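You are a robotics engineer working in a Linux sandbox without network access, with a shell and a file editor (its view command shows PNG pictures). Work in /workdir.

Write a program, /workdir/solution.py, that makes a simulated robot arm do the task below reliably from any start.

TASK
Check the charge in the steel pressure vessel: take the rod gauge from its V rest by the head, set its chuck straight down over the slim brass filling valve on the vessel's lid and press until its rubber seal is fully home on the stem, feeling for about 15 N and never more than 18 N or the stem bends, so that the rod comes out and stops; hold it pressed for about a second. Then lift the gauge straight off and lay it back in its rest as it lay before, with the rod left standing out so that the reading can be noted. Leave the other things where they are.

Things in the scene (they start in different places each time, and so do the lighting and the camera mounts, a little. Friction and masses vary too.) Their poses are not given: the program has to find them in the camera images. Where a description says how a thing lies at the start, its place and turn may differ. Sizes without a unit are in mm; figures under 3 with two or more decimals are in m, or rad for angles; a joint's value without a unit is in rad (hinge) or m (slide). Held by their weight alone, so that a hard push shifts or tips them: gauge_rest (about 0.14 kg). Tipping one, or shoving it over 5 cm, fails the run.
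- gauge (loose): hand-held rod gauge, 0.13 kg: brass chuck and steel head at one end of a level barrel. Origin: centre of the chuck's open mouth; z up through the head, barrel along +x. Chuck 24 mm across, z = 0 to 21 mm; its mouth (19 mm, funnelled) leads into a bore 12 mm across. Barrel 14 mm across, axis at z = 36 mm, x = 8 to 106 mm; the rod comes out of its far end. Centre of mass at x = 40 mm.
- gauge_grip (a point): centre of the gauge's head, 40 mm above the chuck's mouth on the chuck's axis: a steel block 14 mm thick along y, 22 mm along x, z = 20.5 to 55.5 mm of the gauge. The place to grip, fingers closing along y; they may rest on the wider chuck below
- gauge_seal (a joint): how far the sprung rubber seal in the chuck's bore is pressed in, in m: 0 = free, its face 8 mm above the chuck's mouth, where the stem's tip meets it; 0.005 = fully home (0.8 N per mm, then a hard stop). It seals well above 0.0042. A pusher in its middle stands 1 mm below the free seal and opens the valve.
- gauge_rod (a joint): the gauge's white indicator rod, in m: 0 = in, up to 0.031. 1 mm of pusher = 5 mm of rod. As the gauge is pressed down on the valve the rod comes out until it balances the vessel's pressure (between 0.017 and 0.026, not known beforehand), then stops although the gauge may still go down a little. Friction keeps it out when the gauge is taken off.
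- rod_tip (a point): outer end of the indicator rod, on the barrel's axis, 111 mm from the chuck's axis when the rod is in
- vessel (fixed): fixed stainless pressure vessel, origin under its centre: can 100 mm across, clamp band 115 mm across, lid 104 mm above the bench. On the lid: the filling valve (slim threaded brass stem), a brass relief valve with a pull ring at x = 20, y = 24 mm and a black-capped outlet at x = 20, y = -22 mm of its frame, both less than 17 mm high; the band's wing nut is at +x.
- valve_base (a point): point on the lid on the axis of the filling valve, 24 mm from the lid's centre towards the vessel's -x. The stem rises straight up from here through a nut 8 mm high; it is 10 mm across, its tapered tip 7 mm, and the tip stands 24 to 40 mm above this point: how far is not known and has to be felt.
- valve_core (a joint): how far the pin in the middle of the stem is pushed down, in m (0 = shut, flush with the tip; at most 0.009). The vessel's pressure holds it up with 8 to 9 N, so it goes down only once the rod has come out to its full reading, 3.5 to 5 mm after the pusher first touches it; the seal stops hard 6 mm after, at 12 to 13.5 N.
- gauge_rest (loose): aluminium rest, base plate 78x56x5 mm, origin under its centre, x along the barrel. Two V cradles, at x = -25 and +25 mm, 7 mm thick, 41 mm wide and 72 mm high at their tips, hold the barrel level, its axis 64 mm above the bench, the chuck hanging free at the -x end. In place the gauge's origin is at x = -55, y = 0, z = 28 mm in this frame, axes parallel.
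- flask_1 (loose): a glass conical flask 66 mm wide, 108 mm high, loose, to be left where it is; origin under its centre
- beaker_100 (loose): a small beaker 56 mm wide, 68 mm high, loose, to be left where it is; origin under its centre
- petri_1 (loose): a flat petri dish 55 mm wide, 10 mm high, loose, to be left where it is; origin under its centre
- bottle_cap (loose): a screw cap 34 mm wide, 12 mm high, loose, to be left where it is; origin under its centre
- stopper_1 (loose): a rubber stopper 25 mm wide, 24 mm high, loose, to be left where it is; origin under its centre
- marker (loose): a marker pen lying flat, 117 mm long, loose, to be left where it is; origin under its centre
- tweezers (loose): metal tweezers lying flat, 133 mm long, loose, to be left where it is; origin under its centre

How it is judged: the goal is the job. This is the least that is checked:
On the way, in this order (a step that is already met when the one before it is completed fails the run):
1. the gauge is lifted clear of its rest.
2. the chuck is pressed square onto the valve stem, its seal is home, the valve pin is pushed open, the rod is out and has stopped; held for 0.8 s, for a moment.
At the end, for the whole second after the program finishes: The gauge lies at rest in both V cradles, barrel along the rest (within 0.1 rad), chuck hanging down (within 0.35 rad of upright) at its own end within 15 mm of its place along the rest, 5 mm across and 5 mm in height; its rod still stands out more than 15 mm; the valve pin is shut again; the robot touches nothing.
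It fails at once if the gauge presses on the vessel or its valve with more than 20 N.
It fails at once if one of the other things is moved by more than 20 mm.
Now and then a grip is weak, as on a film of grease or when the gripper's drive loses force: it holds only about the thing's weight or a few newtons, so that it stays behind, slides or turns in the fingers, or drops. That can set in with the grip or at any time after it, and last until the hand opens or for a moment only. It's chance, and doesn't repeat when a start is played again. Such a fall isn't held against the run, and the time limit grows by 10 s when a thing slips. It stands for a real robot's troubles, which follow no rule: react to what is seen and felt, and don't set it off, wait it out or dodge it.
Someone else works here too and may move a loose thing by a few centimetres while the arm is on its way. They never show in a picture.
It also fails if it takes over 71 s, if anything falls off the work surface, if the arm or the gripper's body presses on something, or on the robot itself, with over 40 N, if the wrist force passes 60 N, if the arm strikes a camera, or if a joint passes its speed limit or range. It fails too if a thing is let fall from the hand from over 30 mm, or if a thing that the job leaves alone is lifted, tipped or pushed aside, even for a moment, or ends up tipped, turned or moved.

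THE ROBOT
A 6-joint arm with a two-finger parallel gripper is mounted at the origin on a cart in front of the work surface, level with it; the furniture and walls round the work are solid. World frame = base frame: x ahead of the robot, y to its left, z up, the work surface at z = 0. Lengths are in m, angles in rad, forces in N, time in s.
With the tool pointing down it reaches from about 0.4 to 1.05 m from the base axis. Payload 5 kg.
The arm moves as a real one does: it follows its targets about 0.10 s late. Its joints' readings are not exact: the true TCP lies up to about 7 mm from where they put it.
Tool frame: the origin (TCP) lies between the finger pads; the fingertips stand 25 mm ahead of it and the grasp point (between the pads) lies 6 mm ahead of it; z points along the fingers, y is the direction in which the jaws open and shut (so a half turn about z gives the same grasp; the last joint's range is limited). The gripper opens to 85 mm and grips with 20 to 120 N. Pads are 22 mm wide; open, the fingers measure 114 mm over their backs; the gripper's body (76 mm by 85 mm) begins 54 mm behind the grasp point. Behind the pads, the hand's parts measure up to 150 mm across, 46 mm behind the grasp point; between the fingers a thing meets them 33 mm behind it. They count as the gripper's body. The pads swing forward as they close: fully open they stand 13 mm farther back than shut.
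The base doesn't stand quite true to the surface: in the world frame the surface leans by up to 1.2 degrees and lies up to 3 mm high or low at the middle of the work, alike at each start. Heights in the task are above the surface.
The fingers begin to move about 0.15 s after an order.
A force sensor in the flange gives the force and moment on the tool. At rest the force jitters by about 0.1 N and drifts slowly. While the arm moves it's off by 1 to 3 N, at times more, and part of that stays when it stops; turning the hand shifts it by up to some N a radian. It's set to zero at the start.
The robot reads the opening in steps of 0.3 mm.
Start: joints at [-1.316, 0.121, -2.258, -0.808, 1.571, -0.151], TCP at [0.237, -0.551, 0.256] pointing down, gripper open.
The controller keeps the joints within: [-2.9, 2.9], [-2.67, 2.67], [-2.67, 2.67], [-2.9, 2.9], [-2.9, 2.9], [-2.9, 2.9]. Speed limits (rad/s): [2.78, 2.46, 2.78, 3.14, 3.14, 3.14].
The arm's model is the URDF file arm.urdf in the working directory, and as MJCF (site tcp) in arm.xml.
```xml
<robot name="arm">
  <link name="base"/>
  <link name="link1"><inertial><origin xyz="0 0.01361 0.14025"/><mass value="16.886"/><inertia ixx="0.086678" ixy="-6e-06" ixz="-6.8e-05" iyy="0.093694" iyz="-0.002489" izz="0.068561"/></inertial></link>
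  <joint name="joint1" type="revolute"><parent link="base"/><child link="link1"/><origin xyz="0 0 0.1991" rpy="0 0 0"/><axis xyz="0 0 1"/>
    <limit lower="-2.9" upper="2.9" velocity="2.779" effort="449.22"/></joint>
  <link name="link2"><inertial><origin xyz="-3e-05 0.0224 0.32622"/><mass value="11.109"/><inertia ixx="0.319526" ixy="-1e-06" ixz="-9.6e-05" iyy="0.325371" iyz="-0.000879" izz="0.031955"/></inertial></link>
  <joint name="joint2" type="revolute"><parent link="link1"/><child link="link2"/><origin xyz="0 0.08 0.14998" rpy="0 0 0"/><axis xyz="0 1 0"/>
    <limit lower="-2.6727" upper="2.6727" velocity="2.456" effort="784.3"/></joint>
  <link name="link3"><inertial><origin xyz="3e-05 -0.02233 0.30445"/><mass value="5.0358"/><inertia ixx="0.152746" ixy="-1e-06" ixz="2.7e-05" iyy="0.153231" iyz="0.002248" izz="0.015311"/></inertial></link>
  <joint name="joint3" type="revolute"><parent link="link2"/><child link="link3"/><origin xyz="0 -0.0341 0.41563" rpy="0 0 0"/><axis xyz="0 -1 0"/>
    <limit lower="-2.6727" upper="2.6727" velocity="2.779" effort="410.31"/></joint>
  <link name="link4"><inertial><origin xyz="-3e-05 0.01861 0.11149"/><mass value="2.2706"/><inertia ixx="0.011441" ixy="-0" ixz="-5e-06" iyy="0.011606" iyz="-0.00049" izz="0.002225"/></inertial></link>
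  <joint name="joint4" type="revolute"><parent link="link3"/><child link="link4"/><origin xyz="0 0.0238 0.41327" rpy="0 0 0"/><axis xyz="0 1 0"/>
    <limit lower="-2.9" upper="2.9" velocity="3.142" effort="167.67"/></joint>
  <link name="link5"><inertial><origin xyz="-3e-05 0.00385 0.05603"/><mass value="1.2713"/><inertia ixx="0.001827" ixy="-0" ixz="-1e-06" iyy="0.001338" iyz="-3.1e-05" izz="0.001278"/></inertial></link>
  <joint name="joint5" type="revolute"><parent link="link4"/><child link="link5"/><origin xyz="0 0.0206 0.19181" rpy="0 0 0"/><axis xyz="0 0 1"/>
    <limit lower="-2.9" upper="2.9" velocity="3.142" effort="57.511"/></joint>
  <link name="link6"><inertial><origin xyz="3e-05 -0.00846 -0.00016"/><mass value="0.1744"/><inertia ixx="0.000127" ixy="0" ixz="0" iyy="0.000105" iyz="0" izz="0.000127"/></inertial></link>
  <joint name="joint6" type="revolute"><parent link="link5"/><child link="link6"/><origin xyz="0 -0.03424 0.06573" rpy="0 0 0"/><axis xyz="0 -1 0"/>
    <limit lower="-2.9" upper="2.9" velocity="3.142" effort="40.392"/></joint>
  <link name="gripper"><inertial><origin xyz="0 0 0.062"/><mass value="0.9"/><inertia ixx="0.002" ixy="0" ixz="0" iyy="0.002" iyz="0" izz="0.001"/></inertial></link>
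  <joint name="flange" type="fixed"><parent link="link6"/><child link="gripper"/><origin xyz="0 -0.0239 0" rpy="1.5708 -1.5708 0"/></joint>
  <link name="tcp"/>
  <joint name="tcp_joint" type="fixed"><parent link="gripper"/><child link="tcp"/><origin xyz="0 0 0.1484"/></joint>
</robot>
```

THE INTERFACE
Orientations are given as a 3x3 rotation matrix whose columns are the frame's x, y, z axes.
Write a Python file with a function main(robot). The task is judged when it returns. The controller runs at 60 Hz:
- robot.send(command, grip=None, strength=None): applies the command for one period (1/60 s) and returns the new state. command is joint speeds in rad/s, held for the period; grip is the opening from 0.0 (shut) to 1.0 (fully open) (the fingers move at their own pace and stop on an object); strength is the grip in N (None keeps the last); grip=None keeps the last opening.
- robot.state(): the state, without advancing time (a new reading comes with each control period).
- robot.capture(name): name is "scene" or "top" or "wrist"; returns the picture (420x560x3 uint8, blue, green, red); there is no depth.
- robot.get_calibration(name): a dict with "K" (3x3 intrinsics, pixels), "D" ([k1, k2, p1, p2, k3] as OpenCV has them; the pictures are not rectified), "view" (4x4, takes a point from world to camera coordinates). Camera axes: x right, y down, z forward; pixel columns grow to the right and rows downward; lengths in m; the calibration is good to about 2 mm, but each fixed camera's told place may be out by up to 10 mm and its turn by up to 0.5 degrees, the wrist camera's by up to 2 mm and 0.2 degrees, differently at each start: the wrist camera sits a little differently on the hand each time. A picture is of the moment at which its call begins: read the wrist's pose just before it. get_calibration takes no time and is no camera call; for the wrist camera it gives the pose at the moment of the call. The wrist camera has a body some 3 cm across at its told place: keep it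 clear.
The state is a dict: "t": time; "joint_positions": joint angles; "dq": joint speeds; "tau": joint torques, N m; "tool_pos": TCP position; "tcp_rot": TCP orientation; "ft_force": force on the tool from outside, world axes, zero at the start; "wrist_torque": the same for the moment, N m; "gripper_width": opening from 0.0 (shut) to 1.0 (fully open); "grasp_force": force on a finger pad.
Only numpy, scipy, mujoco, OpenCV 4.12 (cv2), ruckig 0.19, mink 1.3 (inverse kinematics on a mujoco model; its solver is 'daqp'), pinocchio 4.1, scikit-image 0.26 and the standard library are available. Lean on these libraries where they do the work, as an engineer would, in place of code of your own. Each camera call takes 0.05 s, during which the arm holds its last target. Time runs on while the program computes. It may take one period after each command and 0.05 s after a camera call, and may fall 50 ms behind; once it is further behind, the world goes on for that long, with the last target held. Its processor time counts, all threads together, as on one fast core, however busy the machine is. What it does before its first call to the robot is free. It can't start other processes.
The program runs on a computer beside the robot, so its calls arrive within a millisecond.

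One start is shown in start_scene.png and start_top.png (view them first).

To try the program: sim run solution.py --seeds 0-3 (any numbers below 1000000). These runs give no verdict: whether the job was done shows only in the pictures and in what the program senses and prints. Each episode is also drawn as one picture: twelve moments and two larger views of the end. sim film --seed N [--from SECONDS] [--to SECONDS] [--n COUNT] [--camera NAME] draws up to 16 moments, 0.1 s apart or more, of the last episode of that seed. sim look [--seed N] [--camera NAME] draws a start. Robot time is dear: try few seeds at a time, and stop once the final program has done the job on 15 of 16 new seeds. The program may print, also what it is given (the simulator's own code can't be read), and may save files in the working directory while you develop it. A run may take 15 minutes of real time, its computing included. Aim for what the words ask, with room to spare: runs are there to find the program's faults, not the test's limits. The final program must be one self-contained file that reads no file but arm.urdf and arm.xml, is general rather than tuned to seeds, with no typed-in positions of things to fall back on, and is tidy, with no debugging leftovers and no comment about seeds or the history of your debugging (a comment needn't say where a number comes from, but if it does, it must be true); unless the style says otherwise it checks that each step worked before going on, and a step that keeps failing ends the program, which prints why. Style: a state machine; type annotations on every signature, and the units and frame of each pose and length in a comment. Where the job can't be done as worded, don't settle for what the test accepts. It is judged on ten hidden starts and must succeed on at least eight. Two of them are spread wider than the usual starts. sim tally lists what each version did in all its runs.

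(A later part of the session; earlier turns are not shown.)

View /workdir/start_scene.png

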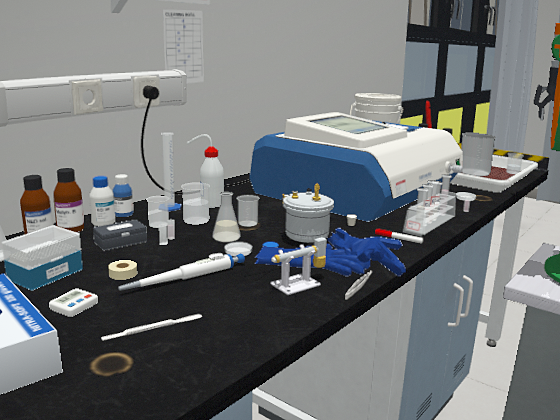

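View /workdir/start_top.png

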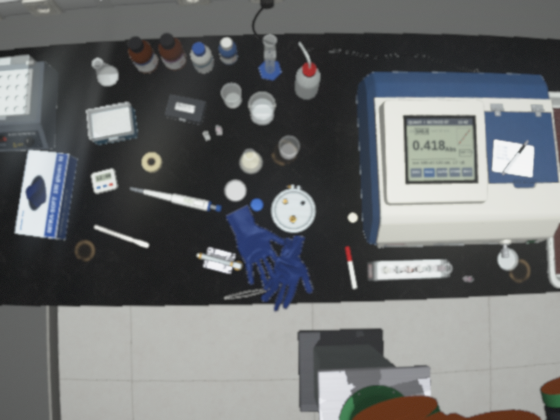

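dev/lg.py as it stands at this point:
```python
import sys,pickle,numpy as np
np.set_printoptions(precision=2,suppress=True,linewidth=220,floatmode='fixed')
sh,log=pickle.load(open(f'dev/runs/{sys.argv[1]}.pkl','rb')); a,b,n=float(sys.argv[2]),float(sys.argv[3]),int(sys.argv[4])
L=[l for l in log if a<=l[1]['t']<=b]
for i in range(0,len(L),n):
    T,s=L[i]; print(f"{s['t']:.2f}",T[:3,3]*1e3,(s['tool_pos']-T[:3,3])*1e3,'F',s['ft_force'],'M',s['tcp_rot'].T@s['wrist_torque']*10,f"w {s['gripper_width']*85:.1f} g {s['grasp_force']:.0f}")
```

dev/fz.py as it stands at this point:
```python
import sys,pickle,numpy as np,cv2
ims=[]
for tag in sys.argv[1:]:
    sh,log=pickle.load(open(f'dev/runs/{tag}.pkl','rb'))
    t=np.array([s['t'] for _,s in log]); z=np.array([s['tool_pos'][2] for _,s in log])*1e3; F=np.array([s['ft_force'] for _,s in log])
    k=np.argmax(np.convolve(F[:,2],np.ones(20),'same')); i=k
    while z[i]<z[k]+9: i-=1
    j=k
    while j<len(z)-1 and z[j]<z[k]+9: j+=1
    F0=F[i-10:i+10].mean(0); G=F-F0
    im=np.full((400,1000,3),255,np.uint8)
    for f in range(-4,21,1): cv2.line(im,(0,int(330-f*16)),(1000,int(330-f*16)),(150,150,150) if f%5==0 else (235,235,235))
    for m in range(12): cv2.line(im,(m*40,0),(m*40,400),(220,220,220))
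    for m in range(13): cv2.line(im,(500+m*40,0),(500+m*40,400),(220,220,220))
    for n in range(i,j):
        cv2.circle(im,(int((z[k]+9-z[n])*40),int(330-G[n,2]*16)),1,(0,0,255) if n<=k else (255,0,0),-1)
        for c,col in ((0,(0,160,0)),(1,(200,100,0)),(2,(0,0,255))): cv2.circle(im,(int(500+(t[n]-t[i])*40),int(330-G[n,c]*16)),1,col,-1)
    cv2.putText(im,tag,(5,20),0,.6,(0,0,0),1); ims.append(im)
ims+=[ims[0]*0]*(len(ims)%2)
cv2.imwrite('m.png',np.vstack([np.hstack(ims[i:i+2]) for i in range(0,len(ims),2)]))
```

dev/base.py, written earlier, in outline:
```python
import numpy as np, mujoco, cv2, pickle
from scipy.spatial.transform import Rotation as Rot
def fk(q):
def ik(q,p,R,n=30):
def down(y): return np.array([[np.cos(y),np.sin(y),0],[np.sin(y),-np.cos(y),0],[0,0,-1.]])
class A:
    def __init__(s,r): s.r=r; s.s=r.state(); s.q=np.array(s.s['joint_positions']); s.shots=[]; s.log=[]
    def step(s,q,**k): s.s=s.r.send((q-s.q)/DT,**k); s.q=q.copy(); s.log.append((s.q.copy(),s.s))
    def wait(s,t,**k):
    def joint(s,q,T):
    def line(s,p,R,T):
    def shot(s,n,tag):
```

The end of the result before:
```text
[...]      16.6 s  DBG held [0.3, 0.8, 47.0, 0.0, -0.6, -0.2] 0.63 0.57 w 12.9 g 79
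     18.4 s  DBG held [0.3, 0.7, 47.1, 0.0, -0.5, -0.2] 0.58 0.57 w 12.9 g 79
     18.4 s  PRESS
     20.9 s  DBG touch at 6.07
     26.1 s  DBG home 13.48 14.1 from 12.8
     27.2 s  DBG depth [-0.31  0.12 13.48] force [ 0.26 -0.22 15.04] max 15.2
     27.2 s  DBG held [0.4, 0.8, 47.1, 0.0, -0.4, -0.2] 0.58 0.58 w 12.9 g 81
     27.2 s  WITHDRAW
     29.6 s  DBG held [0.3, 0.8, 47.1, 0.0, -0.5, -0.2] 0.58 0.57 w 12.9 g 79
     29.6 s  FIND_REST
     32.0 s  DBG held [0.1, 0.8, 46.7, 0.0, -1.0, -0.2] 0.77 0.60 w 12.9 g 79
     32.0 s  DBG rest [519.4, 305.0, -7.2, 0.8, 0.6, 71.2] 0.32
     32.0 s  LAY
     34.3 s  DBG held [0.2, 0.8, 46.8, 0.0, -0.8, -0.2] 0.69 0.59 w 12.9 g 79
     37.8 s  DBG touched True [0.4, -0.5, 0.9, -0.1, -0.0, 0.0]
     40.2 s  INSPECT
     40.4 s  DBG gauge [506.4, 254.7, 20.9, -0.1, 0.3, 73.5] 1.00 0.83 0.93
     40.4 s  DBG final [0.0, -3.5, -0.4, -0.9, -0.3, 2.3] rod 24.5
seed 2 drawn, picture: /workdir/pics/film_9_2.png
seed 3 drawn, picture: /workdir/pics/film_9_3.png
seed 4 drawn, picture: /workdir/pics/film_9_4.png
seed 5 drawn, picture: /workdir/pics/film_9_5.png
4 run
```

```bash
cd /workdir; python dev/lg.py 6858 11.5 13.3 4; echo; python dev/lg.py 8575 12 13.3 4;echo; python dev/lg.py 8575 35.5 39.3 5; python dev/fz.py 0672 7358 8575; cp m.png m2.png; python - <<'E'
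import pickle,numpy as np,cv2
ims=[]
for tag in ('7796','4638','0672','7358','6858','8575'):
    sh,log=pickle.load(open(f'dev/runs/{tag}.pkl','rb')); 
    ims.append(np.vstack([cv2.resize(cv2.convertScaleAbs(sh[k]['im'][220:380,150:290],alpha=1.8),None,fx=2.6,fy=2.6,interpolation=cv2.INTER_CUBIC) for k in (4,5,6)]))
cv2.imwrite('m.png',np.hstack(ims))
E
```

View /workdir/m.png

View /workdir/m2.png

```text
11.51 [474.82 298.98  68.47] [1.57 0.69 1.97] F [5.18 2.00 0.31] M [-1.37  0.81 -0.68] w 27.9 g 0
11.57 [474.67 298.91  68.30] [1.66 0.68 1.82] F [ 4.76  1.74 -0.02] M [-1.40  0.82 -0.60] w 27.9 g 0
11.64 [474.53 298.86  68.19] [1.66 0.74 1.51] F [ 5.36  1.76 -0.06] M [-1.46  0.83 -0.64] w 27.9 g 0
11.71 [474.42 298.81  68.15] [1.60 0.72 1.14] F [5.73 1.94 0.17] M [-1.62  0.85 -0.63] w 27.9 g 0
11.78 [474.34 298.77  68.18] [1.32 0.55 0.72] F [ 5.47  1.84 -0.14] M [-1.58  0.92 -0.73] w 27.9 g 0
11.89 [474.33 298.77  68.24] [0.61 0.29 0.25] F [5.40 1.77 0.46] M [-1.69  0.83 -0.74] w 27.9 g 0
11.96 [474.33 298.77  68.24] [0.43 0.18 0.16] F [5.41 1.84 0.63] M [-1.52  0.76 -0.70] w 27.9 g 0
12.03 [474.33 298.77  68.24] [0.43 0.20 0.18] F [ 5.48  1.73 -0.01] M [-1.66  0.89 -0.64] w 27.9 g 0
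12.09 [474.33 298.77  68.24] [0.38 0.16 0.13] F [5.26 2.56 1.16] M [-0.80  1.70 -0.86] w 20.2 g 31
12.16 [474.33 298.77  68.24] [0.37 0.17 0.11] F [ 5.19  2.16 -1.37] M [-0.91  0.26 -0.81] w 12.9 g 79
12.22 [474.33 298.77  68.24] [0.38 0.16 0.12] F [ 5.31  1.84 -1.11] M [-1.28  0.36 -0.71] w 12.9 g 79
12.29 [474.33 298.77  68.24] [0.39 0.15 0.13] F [ 5.59  1.85 -1.38] M [-1.42  0.36 -0.73] w 12.9 g 79
12.41 [474.33 298.77  68.25] [0.34 0.12 0.09] F [ 5.44  1.82 -0.24] M [-1.46  0.30 -0.73] w 12.9 g 79
12.47 [474.33 298.77  68.41] [0.38 0.15 0.02] F [ 5.39  2.05 -0.45] M [-1.24  0.59 -0.68] w 13.2 g 58
12.54 [474.33 298.77  69.01] [ 0.47  0.16 -0.39] F [ 5.27  1.70 -0.66] M [-1.01  0.66 -0.80] w 13.2 g 49
12.61 [474.33 298.77  70.22] [ 0.45  0.19 -1.27] F [ 5.35  2.31 -0.75] M [-1.33  0.69 -0.82] w 13.2 g 48
12.68 [474.33 298.77  71.80] [ 0.30  0.13 -2.31] F [ 5.99  2.34 -0.84] M [-1.98  0.69 -0.55] w 13.2 g 48
12.74 [474.33 298.77  73.46] [ 0.18  0.04 -2.72] F [ 5.28  1.90 -1.19] M [-1.99  0.78 -0.60] w 13.2 g 48
12.81 [474.33 298.77  74.90] [ 0.24  0.12 -2.20] F [ 5.49  1.36 -1.47] M [-1.42  0.22 -0.62] w 12.9 g 83
12.88 [474.33 298.77  75.83] [ 0.55  0.23 -0.81] F [ 5.34  1.75 -1.44] M [-1.45  0.32 -0.68] w 12.9 g 83
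12.94 [474.33 298.77  76.19] [0.95 0.40 0.91] F [ 4.61  1.20 -1.63] M [-1.44  0.29 -0.61] w 12.9 g 83
13.01 [474.33 298.77  76.24] [1.23 0.51 2.03] F [ 5.24  1.62 -0.94] M [-1.48  0.33 -0.59] w 12.9 g 83
13.07 [474.33 298.77  76.24] [1.20 0.50 2.07] F [ 5.17  1.66 -1.81] M [-1.34  0.28 -0.64] w 12.9 g 83
13.14 [474.33 298.77  76.24] [0.99 0.44 1.64] F [ 5.27  1.91 -1.35] M [-1.47  0.29 -0.60] w 12.9 g 83
13.26 [474.33 298.77  76.24] [0.50 0.19 0.58] F [ 5.25  2.16 -1.34] M [-1.62  0.33 -0.71] w 12.9 g 83

12.01 [503.37 255.91  69.22] [1.70 0.53 1.82] F [-0.04 -3.80  0.06] M [-0.74 -2.45 -1.59] w 27.9 g 0
12.07 [503.23 255.87  69.11] [1.70 0.52 1.49] F [-0.04 -3.72 -0.01] M [-0.76 -2.47 -1.56] w 27.9 g 0
12.14 [503.11 255.83  69.07] [1.64 0.52 1.11] F [-0.19 -3.97  0.51] M [-0.85 -2.44 -1.60] w 27.9 g 0
12.21 [503.03 255.80  69.09] [1.39 0.44 0.77] F [ 0.38 -4.25  0.30] M [-0.94 -2.37 -1.51] w 27.9 g 0
12.28 [503.01 255.80  69.17] [0.97 0.31 0.41] F [ 0.33 -4.12  0.42] M [-0.89 -2.54 -1.67] w 27.9 g 0
12.39 [503.01 255.80  69.17] [0.44 0.16 0.14] F [ 0.23 -4.33  0.23] M [-0.88 -2.49 -1.61] w 27.9 g 0
12.46 [503.01 255.80  69.17] [0.40 0.10 0.10] F [ 0.14 -4.03  0.20] M [-0.92 -2.41 -1.63] w 27.9 g 0
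12.53 [503.01 255.80  69.17] [0.40 0.15 0.11] F [ 0.37 -4.27  0.28] M [-1.07 -2.41 -1.67] w 22.0 g 0
12.59 [503.01 255.80  69.17] [0.43 0.14 0.12] F [-0.53 -4.34  5.10] M [ 0.66 -2.33 -1.91] w 12.9 g 76
12.66 [503.01 255.80  69.17] [0.45 0.14 0.16] F [ 0.02 -4.05  3.48] M [-0.75 -1.65 -1.61] w 12.9 g 80
12.72 [503.01 255.80  69.17] [0.41 0.14 0.11] F [ 0.23 -4.18  3.41] M [-0.78 -1.71 -1.63] w 12.9 g 80
12.84 [503.01 255.80  69.17] [0.46 0.11 0.20] F [-0.84 -4.03  1.27] M [ 0.34 -2.69 -1.70] w 12.9 g 80
12.91 [503.01 255.80  69.26] [0.54 0.16 0.23] F [-0.29 -4.06 -0.09] M [ 0.16 -2.93 -1.74] w 12.9 g 79
12.97 [503.01 255.80  69.73] [ 0.51  0.15 -0.17] F [ 0.06 -4.10 -0.74] M [-0.62 -2.72 -1.62] w 12.9 g 79
13.04 [503.01 255.80  70.80] [ 0.36  0.09 -1.14] F [-0.07 -3.99 -1.22] M [-0.99 -2.98 -1.56] w 12.9 g 79
13.11 [503.01 255.80  72.31] [ 0.14 -0.01 -2.29] F [-0.19 -4.14 -1.81] M [-0.97 -2.99 -1.64] w 12.9 g 79
13.18 [503.01 255.80  73.98] [-0.05 -0.05 -2.97] F [-0.16 -4.49 -2.20] M [-0.99 -3.13 -1.61] w 12.9 g 79
13.24 [503.01 255.80  75.51] [ 0.05 -0.00 -2.59] F [ 0.08 -4.09 -2.03] M [-1.08 -2.96 -1.70] w 12.9 g 79

35.51 [502.74 255.60  72.41] [0.97 0.32 1.24] F [ 0.11 -4.10 -1.08] M [-0.84 -3.01 -1.56] w 12.9 g 79
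35.59 [502.57 255.54  72.18] [1.24 0.44 1.62] F [-0.26 -4.10 -1.19] M [-0.81 -3.05 -1.57] w 12.9 g 79
35.67 [502.38 255.47  71.93] [1.60 0.53 2.01] F [-0.00 -4.34 -1.23] M [-0.89 -3.05 -1.67] w 12.9 g 79
35.76 [502.16 255.40  71.67] [1.76 0.62 2.00] F [-0.15 -4.28 -1.31] M [-0.72 -3.04 -1.59] w 12.9 g 79
35.84 [501.96 255.33  71.49] [1.81 0.62 1.63] F [-0.03 -4.37 -1.09] M [-0.83 -3.12 -1.65] w 12.9 g 79
35.92 [501.81 255.28  71.44] [1.60 0.55 1.06] F [-0.09 -3.89 -1.10] M [-0.87 -2.92 -1.53] w 12.9 g 79
36.01 [501.75 255.26  71.51] [1.05 0.37 0.48] F [ 0.24 -4.27 -1.32] M [-0.84 -2.98 -1.54] w 12.9 g 79
36.09 [501.82 255.28  71.67] [0.51 0.20 0.09] F [ 0.39 -3.92 -1.02] M [-0.89 -2.81 -1.53] w 12.9 g 79
36.17 [501.97 255.33  71.86] [ 0.19  0.10 -0.21] F [ 0.61 -3.73 -1.13] M [-0.97 -2.70 -1.61] w 12.9 g 79
36.26 [502.12 255.38  72.06] [ 0.08  0.05 -0.36] F [ 0.45 -3.67 -0.81] M [-1.03 -2.78 -1.54] w 12.9 g 79
36.34 [502.29 255.42  72.25] [-0.20 -0.04 -0.47] F [ 0.30 -3.60 -1.01] M [-1.03 -2.78 -1.60] w 12.9 g 79
36.42 [502.45 255.48  72.40] [-0.30 -0.05 -0.30] F [ 0.41 -4.08 -0.94] M [-1.00 -2.89 -1.58] w 12.9 g 79
36.51 [502.60 255.53  72.48] [-0.34 -0.06 -0.03] F [ 0.39 -3.88 -1.08] M [-1.15 -2.84 -1.59] w 12.9 g 79
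36.59 [502.74 255.57  72.50] [-0.51 -0.12  0.04] F [ 0.49 -4.02 -0.95] M [-1.20 -2.98 -1.58] w 12.9 g 79
36.67 [502.88 255.61  72.52] [-0.52 -0.12  0.05] F [ 0.17 -4.17 -1.37] M [-1.13 -2.99 -1.61] w 12.9 g 79
36.76 [502.95 255.63  72.52] [-0.11  0.02  0.26] F [ 0.08 -4.10 -1.18] M [-0.97 -2.94 -1.56] w 12.9 g 79
36.84 [502.95 255.63  72.52] [0.33 0.15 0.47] F [-0.24 -4.22 -1.14] M [-1.02 -2.90 -1.59] w 12.9 g 79
36.92 [502.95 255.63  72.51] [0.46 0.19 0.54] F [ 0.23 -4.24 -1.34] M [-0.91 -3.13 -1.70] w 12.9 g 79
37.01 [502.95 255.63  72.39] [0.43 0.18 0.65] F [-0.09 -3.96 -1.16] M [-1.02 -3.16 -1.65] w 12.9 g 79
37.09 [502.95 255.63  72.02] [0.45 0.21 1.03] F [-0.08 -4.30 -1.58] M [-0.98 -3.10 -1.67] w 12.9 g 79
37.17 [502.95 255.63  71.60] [0.39 0.18 1.26] F [ 0.13 -4.57 -1.53] M [-0.86 -3.12 -1.69] w 12.9 g 79
37.26 [502.94 255.63  71.18] [0.55 0.22 1.37] F [-0.42 -4.48 -0.79] M [-0.80 -3.13 -1.66] w 12.9 g 79
37.34 [502.94 255.64  70.77] [0.55 0.21 1.14] F [-0.29 -4.05 -1.07] M [-0.71 -3.16 -1.51] w 12.9 g 79
37.42 [502.94 255.64  70.35] [0.36 0.16 0.75] F [-0.35 -4.13 -0.97] M [-0.60 -3.26 -1.68] w 12.9 g 79
37.51 [502.94 255.64  69.93] [0.25 0.11 0.58] F [ 0.02 -4.53 -0.95] M [-0.81 -3.29 -1.72] w 12.9 g 79
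37.59 [502.94 255.64  69.52] [0.29 0.14 0.65] F [-0.41 -4.33 -1.16] M [-0.95 -3.29 -1.74] w 12.9 g 79
37.67 [502.94 255.64  69.10] [0.38 0.18 0.79] F [-0.34 -4.65 -1.03] M [-0.91 -3.34 -1.78] w 12.9 g 79
37.76 [502.94 255.65  68.68] [0.44 0.20 0.90] F [-0.09 -4.41 -0.88] M [-0.88 -3.23 -1.72] w 12.9 g 79
37.84 [503.44 255.85  69.47] [ 0.05 -0.01 -0.18] F [-1.41 -5.12  4.28] M [ 1.36 -3.43 -2.09] w 12.9 g 80
37.92 [503.44 255.85  69.47] [ 0.27  0.12 -0.13] F [-0.46 -4.65  1.69] M [ 0.34 -3.69 -1.83] w 12.9 g 79
38.01 [503.44 255.85  69.47] [ 0.37  0.11 -0.08] F [-0.06 -4.43  0.80] M [-0.57 -2.62 -1.66] w 21.2 g 0
38.09 [503.44 255.85  69.47] [ 0.38  0.13 -0.03] F [ 0.01 -4.24  0.21] M [-0.82 -2.62 -1.76] w 27.9 g 0
38.17 [503.44 255.85  69.47] [0.43 0.10 0.06] F [-0.29 -4.03  0.01] M [-0.88 -2.53 -1.66] w 27.9 g 0
38.26 [503.44 255.85  69.48] [0.48 0.13 0.22] F [ 0.08 -4.26  0.20] M [-0.85 -2.68 -1.65] w 27.9 g 0
38.34 [503.44 255.85  69.89] [ 0.57  0.16 -0.00] F [ 0.11 -4.53  0.07] M [-0.87 -2.66 -1.69] w 27.9 g 0
38.42 [503.44 255.85  72.04] [ 0.53  0.16 -2.01] F [-0.00 -4.50 -0.00] M [-0.95 -2.61 -1.72] w 27.9 g 0
38.51 [503.44 255.85  77.26] [ 0.55  0.16 -6.20] F [ 0.10 -4.46 -0.52] M [-1.01 -2.41 -1.67] w 27.9 g 0
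38.59 [503.44 255.85  85.31] [  0.41   0.13 -10.75] F [ 0.40 -5.04 -0.87] M [-1.23 -2.49 -1.89] w 27.9 g 0
38.67 [503.44 255.85  94.76] [ -0.01  -0.03 -12.93] F [-0.16 -4.33 -0.66] M [-1.02 -2.31 -1.47] w 27.9 g 0
38.76 [503.44 255.85 104.17] [  0.29   0.08 -11.58] F [-0.91 -5.00 -0.59] M [-1.12 -2.49 -1.75] w 27.9 g 0
38.84 [503.44 255.85 112.08] [ 1.22  0.38 -7.68] F [-0.67 -4.86 -0.62] M [-1.18 -2.59 -1.81] w 27.9 g 0
38.92 [503.44 255.85 117.11] [ 2.18  0.71 -2.17] F [-0.39 -4.42 -0.18] M [-0.99 -2.40 -1.64] w 27.9 g 0
39.01 [503.44 255.85 119.12] [2.96 0.92 3.11] F [-0.05 -3.75  0.75] M [-0.93 -2.46 -1.59] w 27.9 g 0
39.09 [503.44 255.85 119.47] [2.82 0.89 4.91] F [ 0.22 -4.31  0.46] M [-1.15 -2.42 -1.68] w 27.9 g 0
39.17 [503.40 255.90 119.58] [1.69 0.49 2.73] F [-0.09 -4.34  0.48] M [-0.91 -2.45 -1.58] w 27.9 g 0
39.26 [503.06 256.41 120.71] [ 0.56 -0.50 -1.63] F [ 0.83 -4.49  0.52] M [-0.76 -2.54 -1.58] w 27.9 g 0
```

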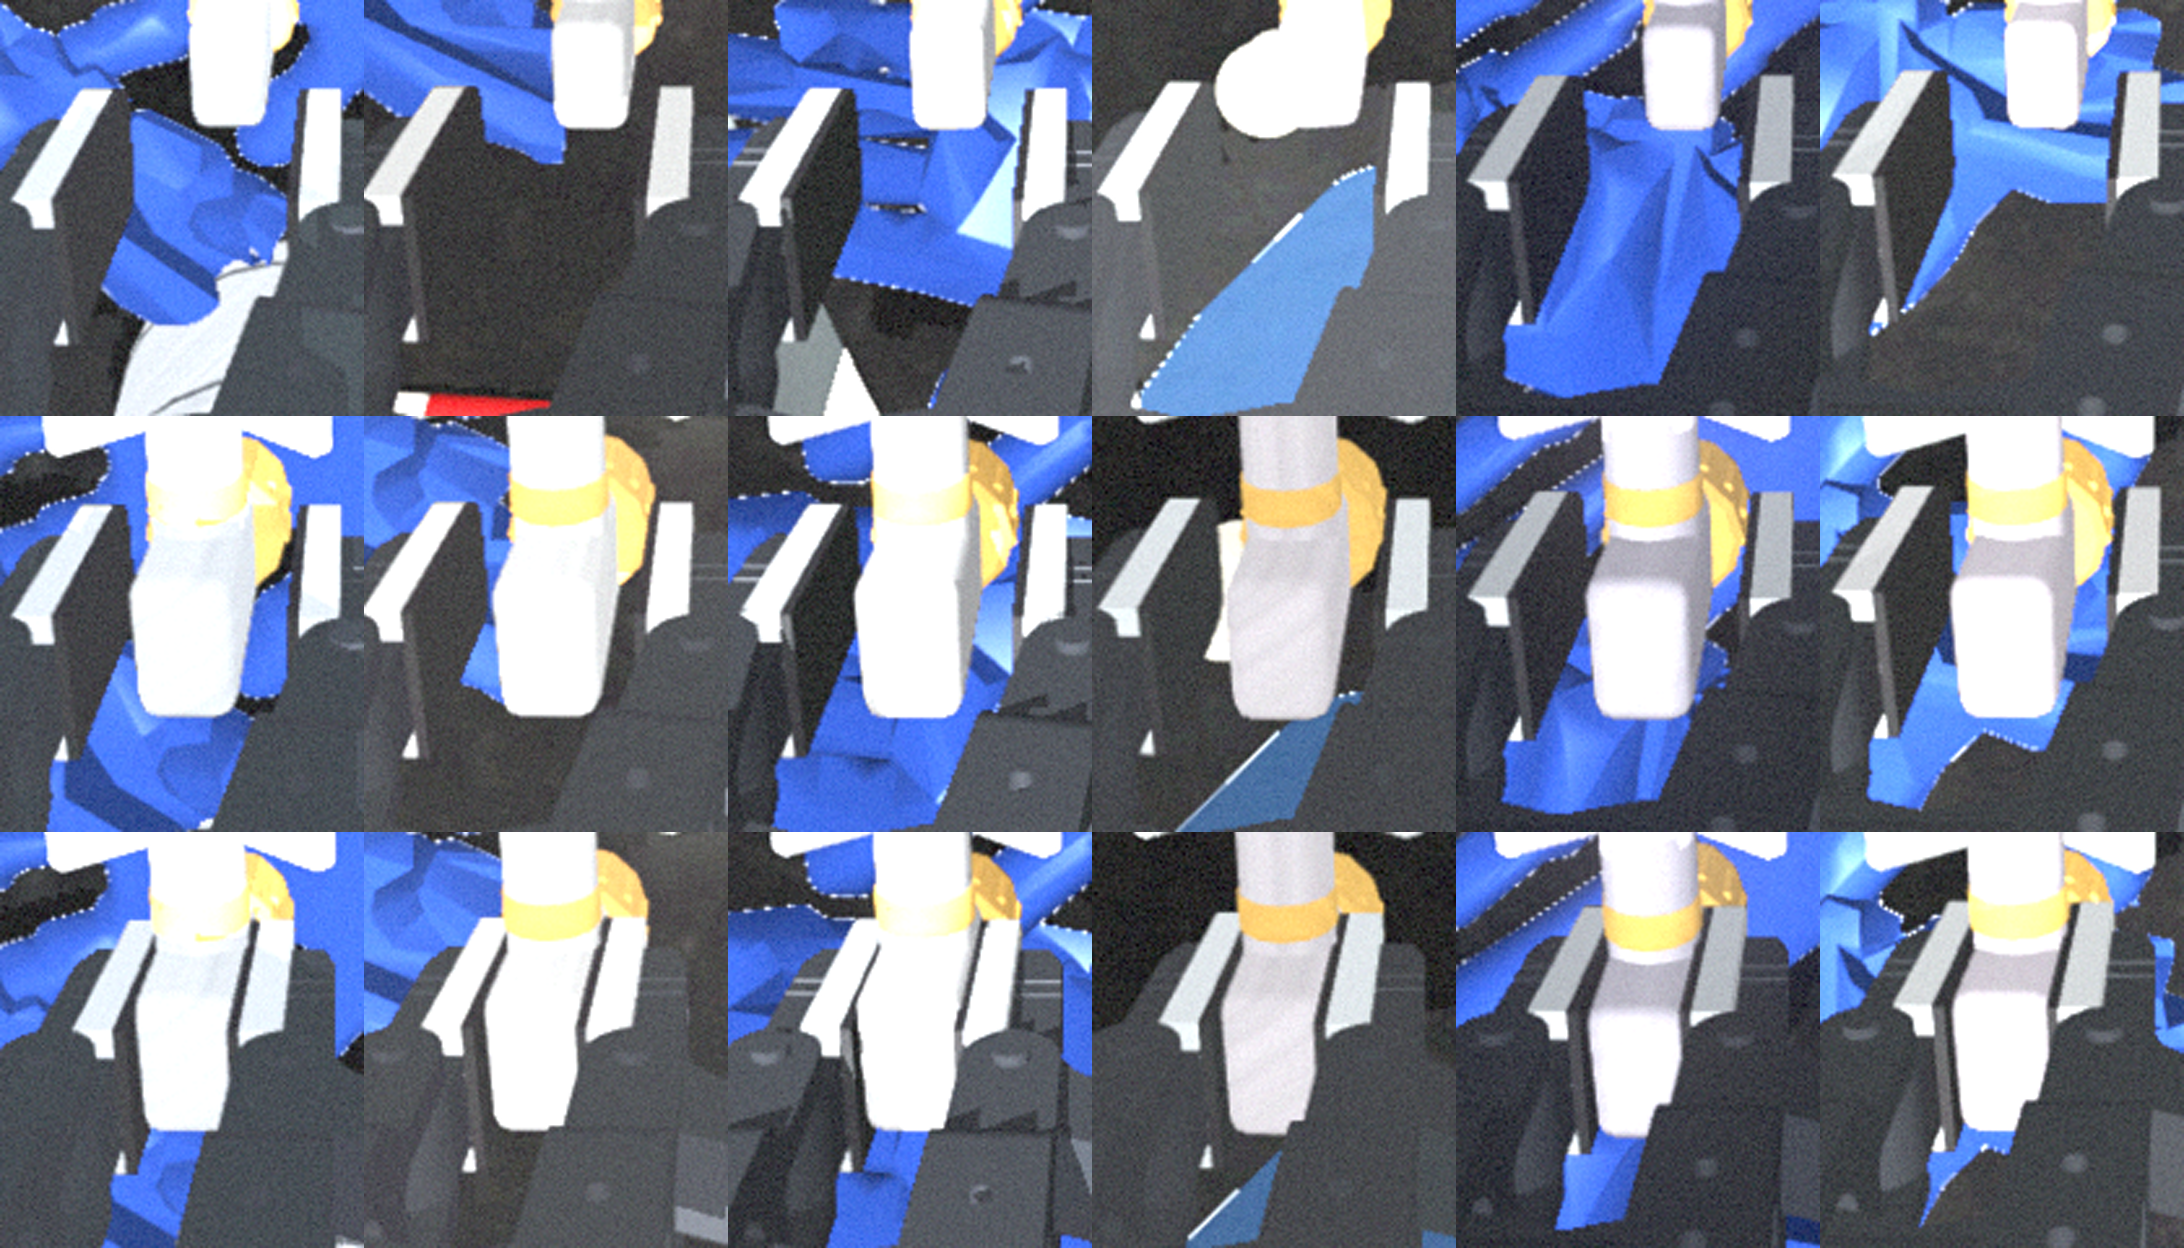

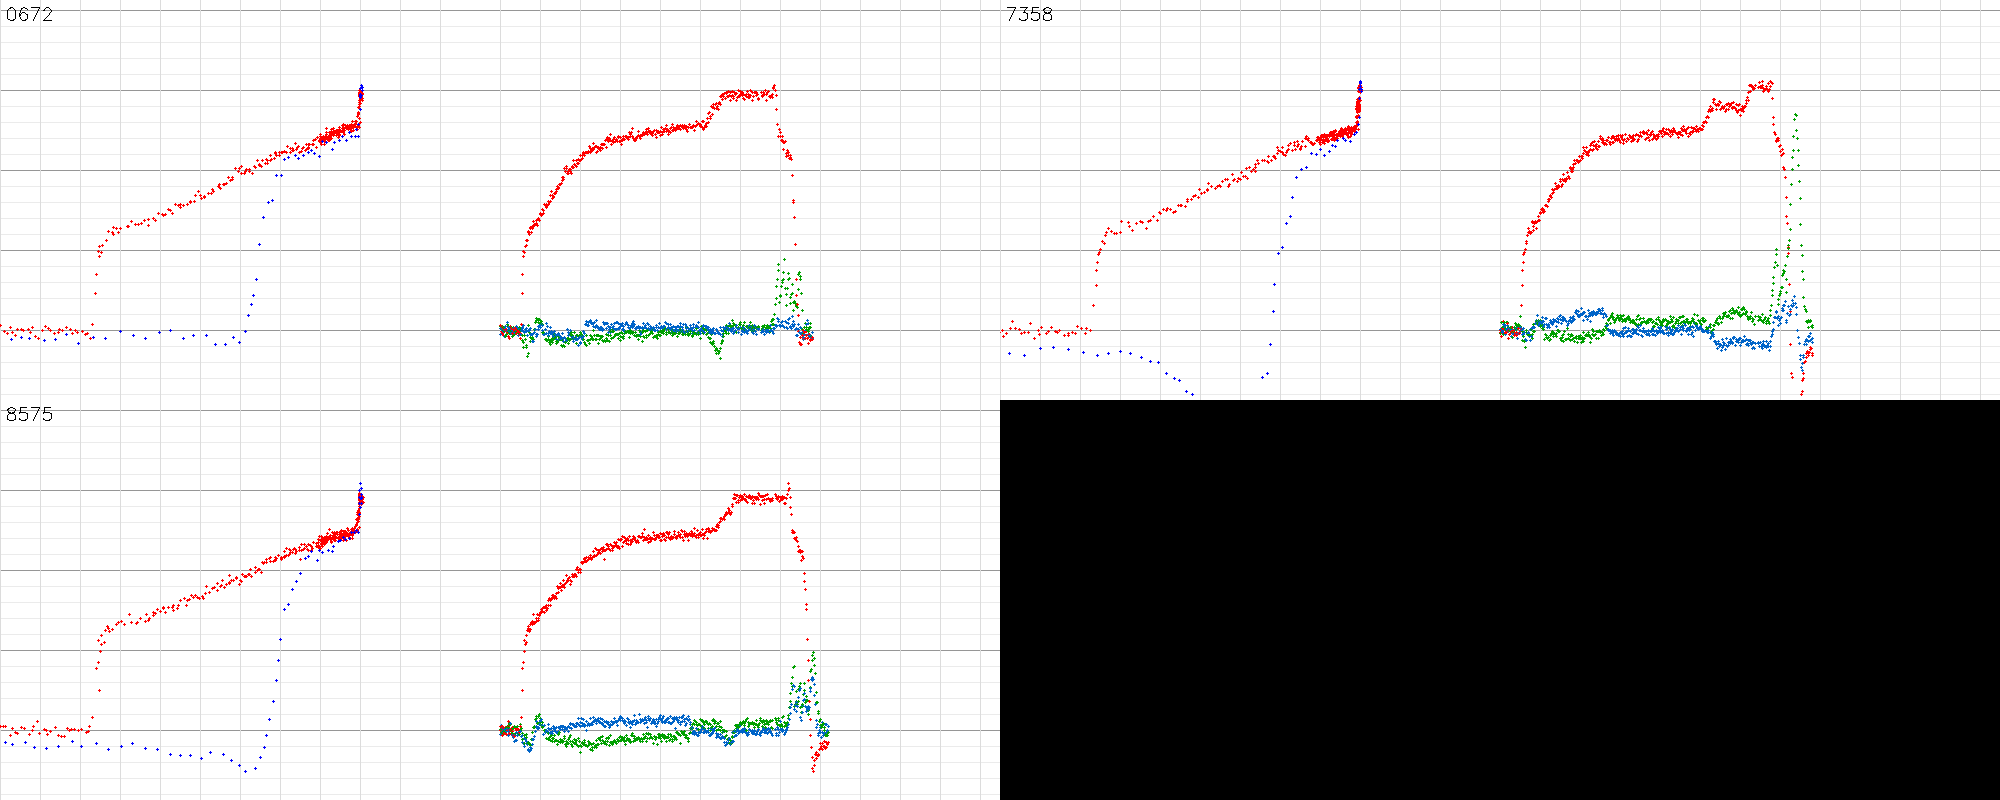

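```bash
cd /workdir; python dev/lg.py 7358 25.3 28.8 4; python - <<'E'
import pickle,numpy as np,sys
sys.path.insert(0,'dev')
from base import *
np.set_printoptions(precision=3,suppress=True,linewidth=200)
sh,log=pickle.load(open('dev/runs/6858.pkl','rb'))
F=np.array([s['ft_force'] for _,s in log]); t=np.array([s['t'] for _,s in log])
for k in np.argsort(-np.linalg.norm(F,axis=1))[:8]: print(t[k],F[k],log[k][1]['gripper_width']*85)
sh,log=pickle.load(open('dev/d12.pkl','rb'))
t=np.array([s['t'] for _,s in log]); qc=np.array([q for q,_ in log]); q=np.array([s['joint_positions'] for _,s in log]); dq=np.array([s['dq'] for _,s in log]); tau=np.array([s['tau'] for _,s in log])
T=np.arange(t[0],t[-1],DT); I=lambda a:np.array([np.interp(T,t,a[:,j]) for j in range(6)]).T
qc,q,dq,tau=map(I,(qc,q,dq,tau))
g=[]
for a in q:
    D.qpos[:]=a; D.qvel[:]=0; mujoco.mj_forward(M,D); g.append(D.qfrc_bias.copy())
g=np.array(g)
from scipy.signal import lfilter
for j in range(4):
    best=None
    for dl in np.arange(0,.11,.005):
      for tc in (1e-3,.01,.02,.03,.04,.06,.08):
        r=np.interp(T-dl,T,qc[:,j]); al=np.exp(-DT/tc); r=lfilter([1-al],[1,-al],r-r[0])+r[0]; e=r-q[:,j]
        X=np.c_[e,dq[:,j],np.gradient(r,DT),np.cumsum(e)*DT,np.ones(len(T)),g[:,j]][250:1450]; y=(tau[:,j]-g[:,j])[250:1450]
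        c=np.linalg.lstsq(X,y,rcond=None)[0]; rs=np.std(X@c-y)
        if best is None or rs<best[0]: best=(rs,dl,tc,c,np.std(y))
    print(j,best)
    X=np.c_[np.gradient(dq[:,j],DT),dq[:,j],np.tanh(dq[:,j]/.005),np.ones(len(T)),g[:,j]][250:1450]; print('   plant',np.linalg.lstsq(X,y,rcond=None)[0])
E
```

```text
25.31 [506.50 345.53 165.24] [ 1.75 -0.34  1.53] F [-1.65 -1.06 11.42] M [-0.16 -0.94 -0.17] w 12.9 g 80
25.38 [506.49 345.54 165.21] [ 1.73 -0.36  1.53] F [-1.46 -0.97 11.30] M [-0.24 -0.82 -0.10] w 12.9 g 80
25.44 [506.49 345.54 165.18] [ 1.74 -0.34  1.54] F [-1.49 -0.79 11.42] M [-0.21 -0.93 -0.06] w 12.9 g 80
25.51 [506.48 345.54 165.15] [ 1.74 -0.35  1.53] F [-1.56 -1.11 11.85] M [-0.23 -0.89 -0.14] w 12.9 g 80
25.57 [506.48 345.54 165.12] [ 1.76 -0.36  1.54] F [-2.01 -1.04 11.86] M [ 0.08 -1.16 -0.05] w 12.9 g 80
25.64 [506.46 345.54 165.09] [ 1.75 -0.32  1.57] F [-1.91 -1.09 12.18] M [ 0.57 -1.43 -0.11] w 12.9 g 80
25.71 [506.45 345.55 165.06] [ 1.81 -0.34  1.62] F [-2.20 -1.41 12.61] M [ 0.82 -1.76 -0.07] w 12.9 g 80
25.77 [506.42 345.54 165.04] [ 1.82 -0.29  1.62] F [-1.78 -1.46 13.08] M [ 0.08 -2.38 -0.08] w 12.9 g 80
25.84 [506.40 345.53 165.03] [ 1.83 -0.30  1.59] F [-1.46 -1.95 12.65] M [-0.64 -3.06 -0.08] w 12.9 g 80
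25.91 [506.39 345.51 165.02] [ 1.86 -0.25  1.65] F [-1.21 -2.09 13.14] M [-0.93 -2.79 -0.00] w 12.9 g 80
25.98 [506.38 345.49 165.01] [ 1.82 -0.25  1.61] F [-1.35 -2.14 12.80] M [-1.04 -2.64 -0.04] w 12.9 g 80
26.04 [506.38 345.47 164.99] [ 1.82 -0.26  1.61] F [-1.10 -1.89 12.87] M [-1.34 -2.41  0.00] w 12.9 g 80
26.11 [506.38 345.45 164.98] [ 1.83 -0.20  1.65] F [-1.26 -2.08 13.00] M [-1.40 -2.39 -0.08] w 12.9 g 80
26.18 [506.38 345.44 164.97] [ 1.79 -0.18  1.65] F [-0.84 -1.60 12.92] M [-1.72 -2.16 -0.01] w 12.9 g 80
26.24 [506.38 345.42 164.95] [ 1.82 -0.17  1.71] F [-1.33 -1.84 12.79] M [-1.67 -2.23 -0.13] w 12.9 g 80
26.31 [506.38 345.41 164.94] [ 1.82 -0.18  1.72] F [-0.91 -1.98 12.71] M [-1.66 -2.02 -0.06] w 12.9 g 80
26.38 [506.38 345.40 164.93] [ 1.82 -0.16  1.74] F [-0.67 -1.80 12.90] M [-1.79 -2.17  0.05] w 12.9 g 80
26.44 [506.39 345.39 164.91] [ 1.80 -0.17  1.73] F [-1.17 -1.56 12.33] M [-1.86 -2.06 -0.05] w 12.9 g 80
26.51 [506.39 345.38 164.90] [ 1.79 -0.13  1.75] F [-0.69 -1.73 12.74] M [-1.71 -2.11 -0.08] w 12.9 g 80
26.57 [506.39 345.37 164.88] [ 1.80 -0.11  1.77] F [-0.99 -1.94 13.07] M [-1.62 -2.09 -0.01] w 12.9 g 80
26.64 [506.39 345.36 164.87] [ 1.79 -0.13  1.72] F [-1.36 -1.67 13.72] M [-1.21 -2.46  0.01] w 12.9 g 80
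26.71 [506.39 345.35 164.87] [ 1.81 -0.12  1.74] F [-0.96 -1.95 14.17] M [-1.00 -2.68 -0.01] w 12.9 g 80
26.77 [506.39 345.33 164.87] [ 1.80 -0.08  1.70] F [-1.44 -2.11 14.03] M [-0.97 -2.73 -0.02] w 12.9 g 80
26.89 [506.38 345.31 164.89] [ 1.81 -0.07  1.70] F [-1.26 -1.88 14.08] M [-0.85 -2.76 -0.05] w 12.9 g 80
26.96 [506.38 345.29 165.00] [ 1.85 -0.08  1.61] F [-1.49 -2.08 14.07] M [-0.92 -2.74 -0.09] w 12.9 g 80
27.02 [506.37 345.27 165.17] [ 1.81 -0.05  1.39] F [-1.46 -1.94 13.81] M [-0.84 -2.93 -0.09] w 12.9 g 80
27.09 [506.37 345.25 165.41] [ 1.84 -0.03  1.17] F [-1.54 -1.77 14.02] M [-0.92 -2.87 -0.09] w 12.9 g 80
27.16 [506.36 345.23 165.72] [1.82 0.01 0.83] F [-1.69 -2.32 13.91] M [-0.96 -2.86 -0.08] w 12.9 g 80
27.23 [506.37 345.21 166.10] [1.78 0.00 0.49] F [ 0.10 -1.29 14.32] M [-3.28 -0.87 -0.09] w 12.9 g 80
27.29 [506.41 345.21 166.54] [ 1.64 -0.04  0.16] F [ 1.82 -0.27 11.21] M [-7.22  2.11 -0.06] w 12.9 g 80
27.36 [506.53 345.24 167.05] [ 1.49 -0.12 -0.03] F [ 1.96 -0.32 10.86] M [-6.57  2.46 -0.07] w 12.9 g 80
27.43 [506.62 345.27 167.62] [ 1.21 -0.21 -0.35] F [ 0.23 -0.61 10.43] M [-3.38  1.29 -0.02] w 12.9 g 80
27.49 [506.68 345.30 168.26] [ 1.05 -0.28 -0.59] F [1.34 0.30 9.88] M [-5.65  3.05 -0.12] w 12.9 g 80
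27.56 [506.78 345.35 168.97] [ 0.89 -0.34 -0.79] F [1.99 0.73 8.41] M [-6.66  3.92 -0.09] w 12.9 g 80
27.62 [506.89 345.40 169.74] [ 0.60 -0.51 -1.21] F [3.19 0.44 4.05] M [-8.70  4.12  0.00] w 12.9 g 79
27.69 [507.05 345.45 170.54] [ 0.17 -0.70 -1.70] F [ 5.77  0.28 -2.01] M [-14.45   5.98  -0.10] w 12.9 g 78
27.76 [507.35 345.51 171.33] [-0.41 -0.91 -2.19] F [ 9.16  0.47 -6.08] M [-21.26   8.63  -0.18] w 12.9 g 78
27.82 [507.79 345.59 172.12] [-1.00 -1.07 -2.57] F [11.34  0.37 -9.45] M [-26.18   8.99   0.02] w 12.9 g 78
27.89 [508.27 345.64 172.91] [-1.42 -1.05 -2.80] F [ 8.23 -1.49 -8.46] M [-20.40   3.51   0.25] w 12.9 g 78
27.96 [508.64 345.62 173.71] [-1.49 -0.94 -2.92] F [ 3.23 -3.36 -5.14] M [-11.07  -2.16   0.09] w 12.9 g 79
28.02 [508.85 345.56 174.50] [-1.50 -0.73 -3.06] F [-0.03 -2.65 -3.80] M [-4.92 -2.22  0.06] w 12.9 g 79
28.09 [508.93 345.52 175.30] [-1.23 -0.53 -2.95] F [-1.56 -1.62 -2.58] M [-0.98 -1.17 -0.10] w 12.9 g 79
28.16 [508.95 345.51 176.10] [-0.92 -0.34 -2.58] F [-1.57 -1.43 -2.51] M [ 0.11 -0.82 -0.11] w 12.9 g 79
28.23 [508.97 345.51 176.90] [-0.48 -0.10 -1.91] F [-1.78 -1.83 -2.71] M [-0.01 -0.89 -0.12] w 12.9 g 79
28.29 [508.97 345.51 177.70] [-0.14  0.06 -1.27] F [-1.80 -1.31 -1.83] M [ 0.06 -0.83 -0.10] w 12.9 g 79
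28.36 [508.93 345.46 178.50] [ 0.13  0.20 -0.86] F [-2.16 -1.09 -1.69] M [ 0.02 -0.89  0.05] w 12.9 g 79
28.43 [508.81 345.37 179.30] [ 0.33  0.34 -0.67] F [-1.29 -1.05 -1.74] M [ 0.04 -0.88 -0.07] w 12.9 g 79
28.49 [508.76 345.32 180.11] [ 0.37  0.34 -0.64] F [-1.67 -0.86 -2.36] M [ 0.17 -0.91 -0.11] w 12.9 g 79
28.56 [508.77 345.33 180.91] [ 0.27  0.24 -0.71] F [-1.82 -1.00 -2.15] M [ 0.13 -0.90 -0.10] w 12.9 g 79
28.62 [508.78 345.33 181.71] [ 0.22  0.13 -0.72] F [-1.39 -1.20 -2.37] M [ 0.14 -0.92 -0.11] w 12.9 g 79
28.69 [508.79 345.33 182.11] [ 0.19  0.10 -0.37] F [-1.99 -0.84 -1.99] M [ 0.13 -0.86 -0.07] w 12.9 g 79
28.76 [508.78 345.32 182.27] [0.35 0.17 0.29] F [-1.70 -0.85 -1.90] M [ 0.11 -0.87 -0.05] w 12.9 g 79
13.8417 [-0.927 -3.571 42.466] 12.899297423887587
13.825 [-1.202 -3.502 41.858] 12.899297423887587
13.8583 [-1.14  -3.54  41.619] 12.899297423887587
13.8083 [-1.053 -3.411 40.411] 12.899297423887587
13.7917 [-1.033 -3.294 38.979] 12.899297423887587
13.775 [-1.29  -2.829 37.972] 12.899297423887587
13.7583 [-0.947 -3.172 36.696] 12.899297423887587
13.7417 [-0.283 -2.816 33.446] 12.899297423887587
0 (np.float64(2.7633397491658958), np.float64(0.03), 0.08, array([3513.733, -302.478,  362.94 , 2163.765,   16.01 ,    0.   ]), np.float64(6.081051778793826))
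   plant [21.351  2.459  5.076 -0.846  0.   ]
1 (np.float64(6.186807762103914), np.float64(0.0), 0.08, array([8288.027, -291.734,  224.255, -702.014,  -15.051,   -0.272]), np.float64(19.291589610433007))
   plant [63.834  7.502 11.406  0.498 -0.01 ]
2 (np.float64(4.21227938720884), np.float64(0.0), 0.06, array([4383.252, -179.112,   42.326,  -38.406,  -25.44 ,    1.103]), np.float64(9.416600577372638))
   plant [ 20.063   4.683   8.448 -13.72    0.55 ]
3 (np.float64(1.132935017841959), np.float64(0.0), 0.06, array([ 1773.081,   -41.014,   -22.882,   287.474, -2675.885,  -323.008]), np.float64(1.6658489550319697))
   plant [   2.047   -2.026    1.912 -445.37   -53.729]
```

```bash
cd /workdir; mkdir -p dev/wr; for s in $(seq 0 29); do f=$(sim look --seed $s --camera wrist | sed 's/picture: //'); mv $f dev/wr/$s.png; done; python - <<'E'
import cv2,numpy as np
ims=[cv2.imread(f'dev/wr/{i}.png') for i in range(12)]
o=[cv2.resize(np.hstack([im[250:350,30:130],im[250:350,320:400]]),None,fx=3,fy=3,interpolation=cv2.INTER_CUBIC) for im in ims]
cv2.imwrite('m.png',np.vstack([np.hstack(o[i:i+4]) for i in (0,4,8)]))
E
```

View /workdir/m.png

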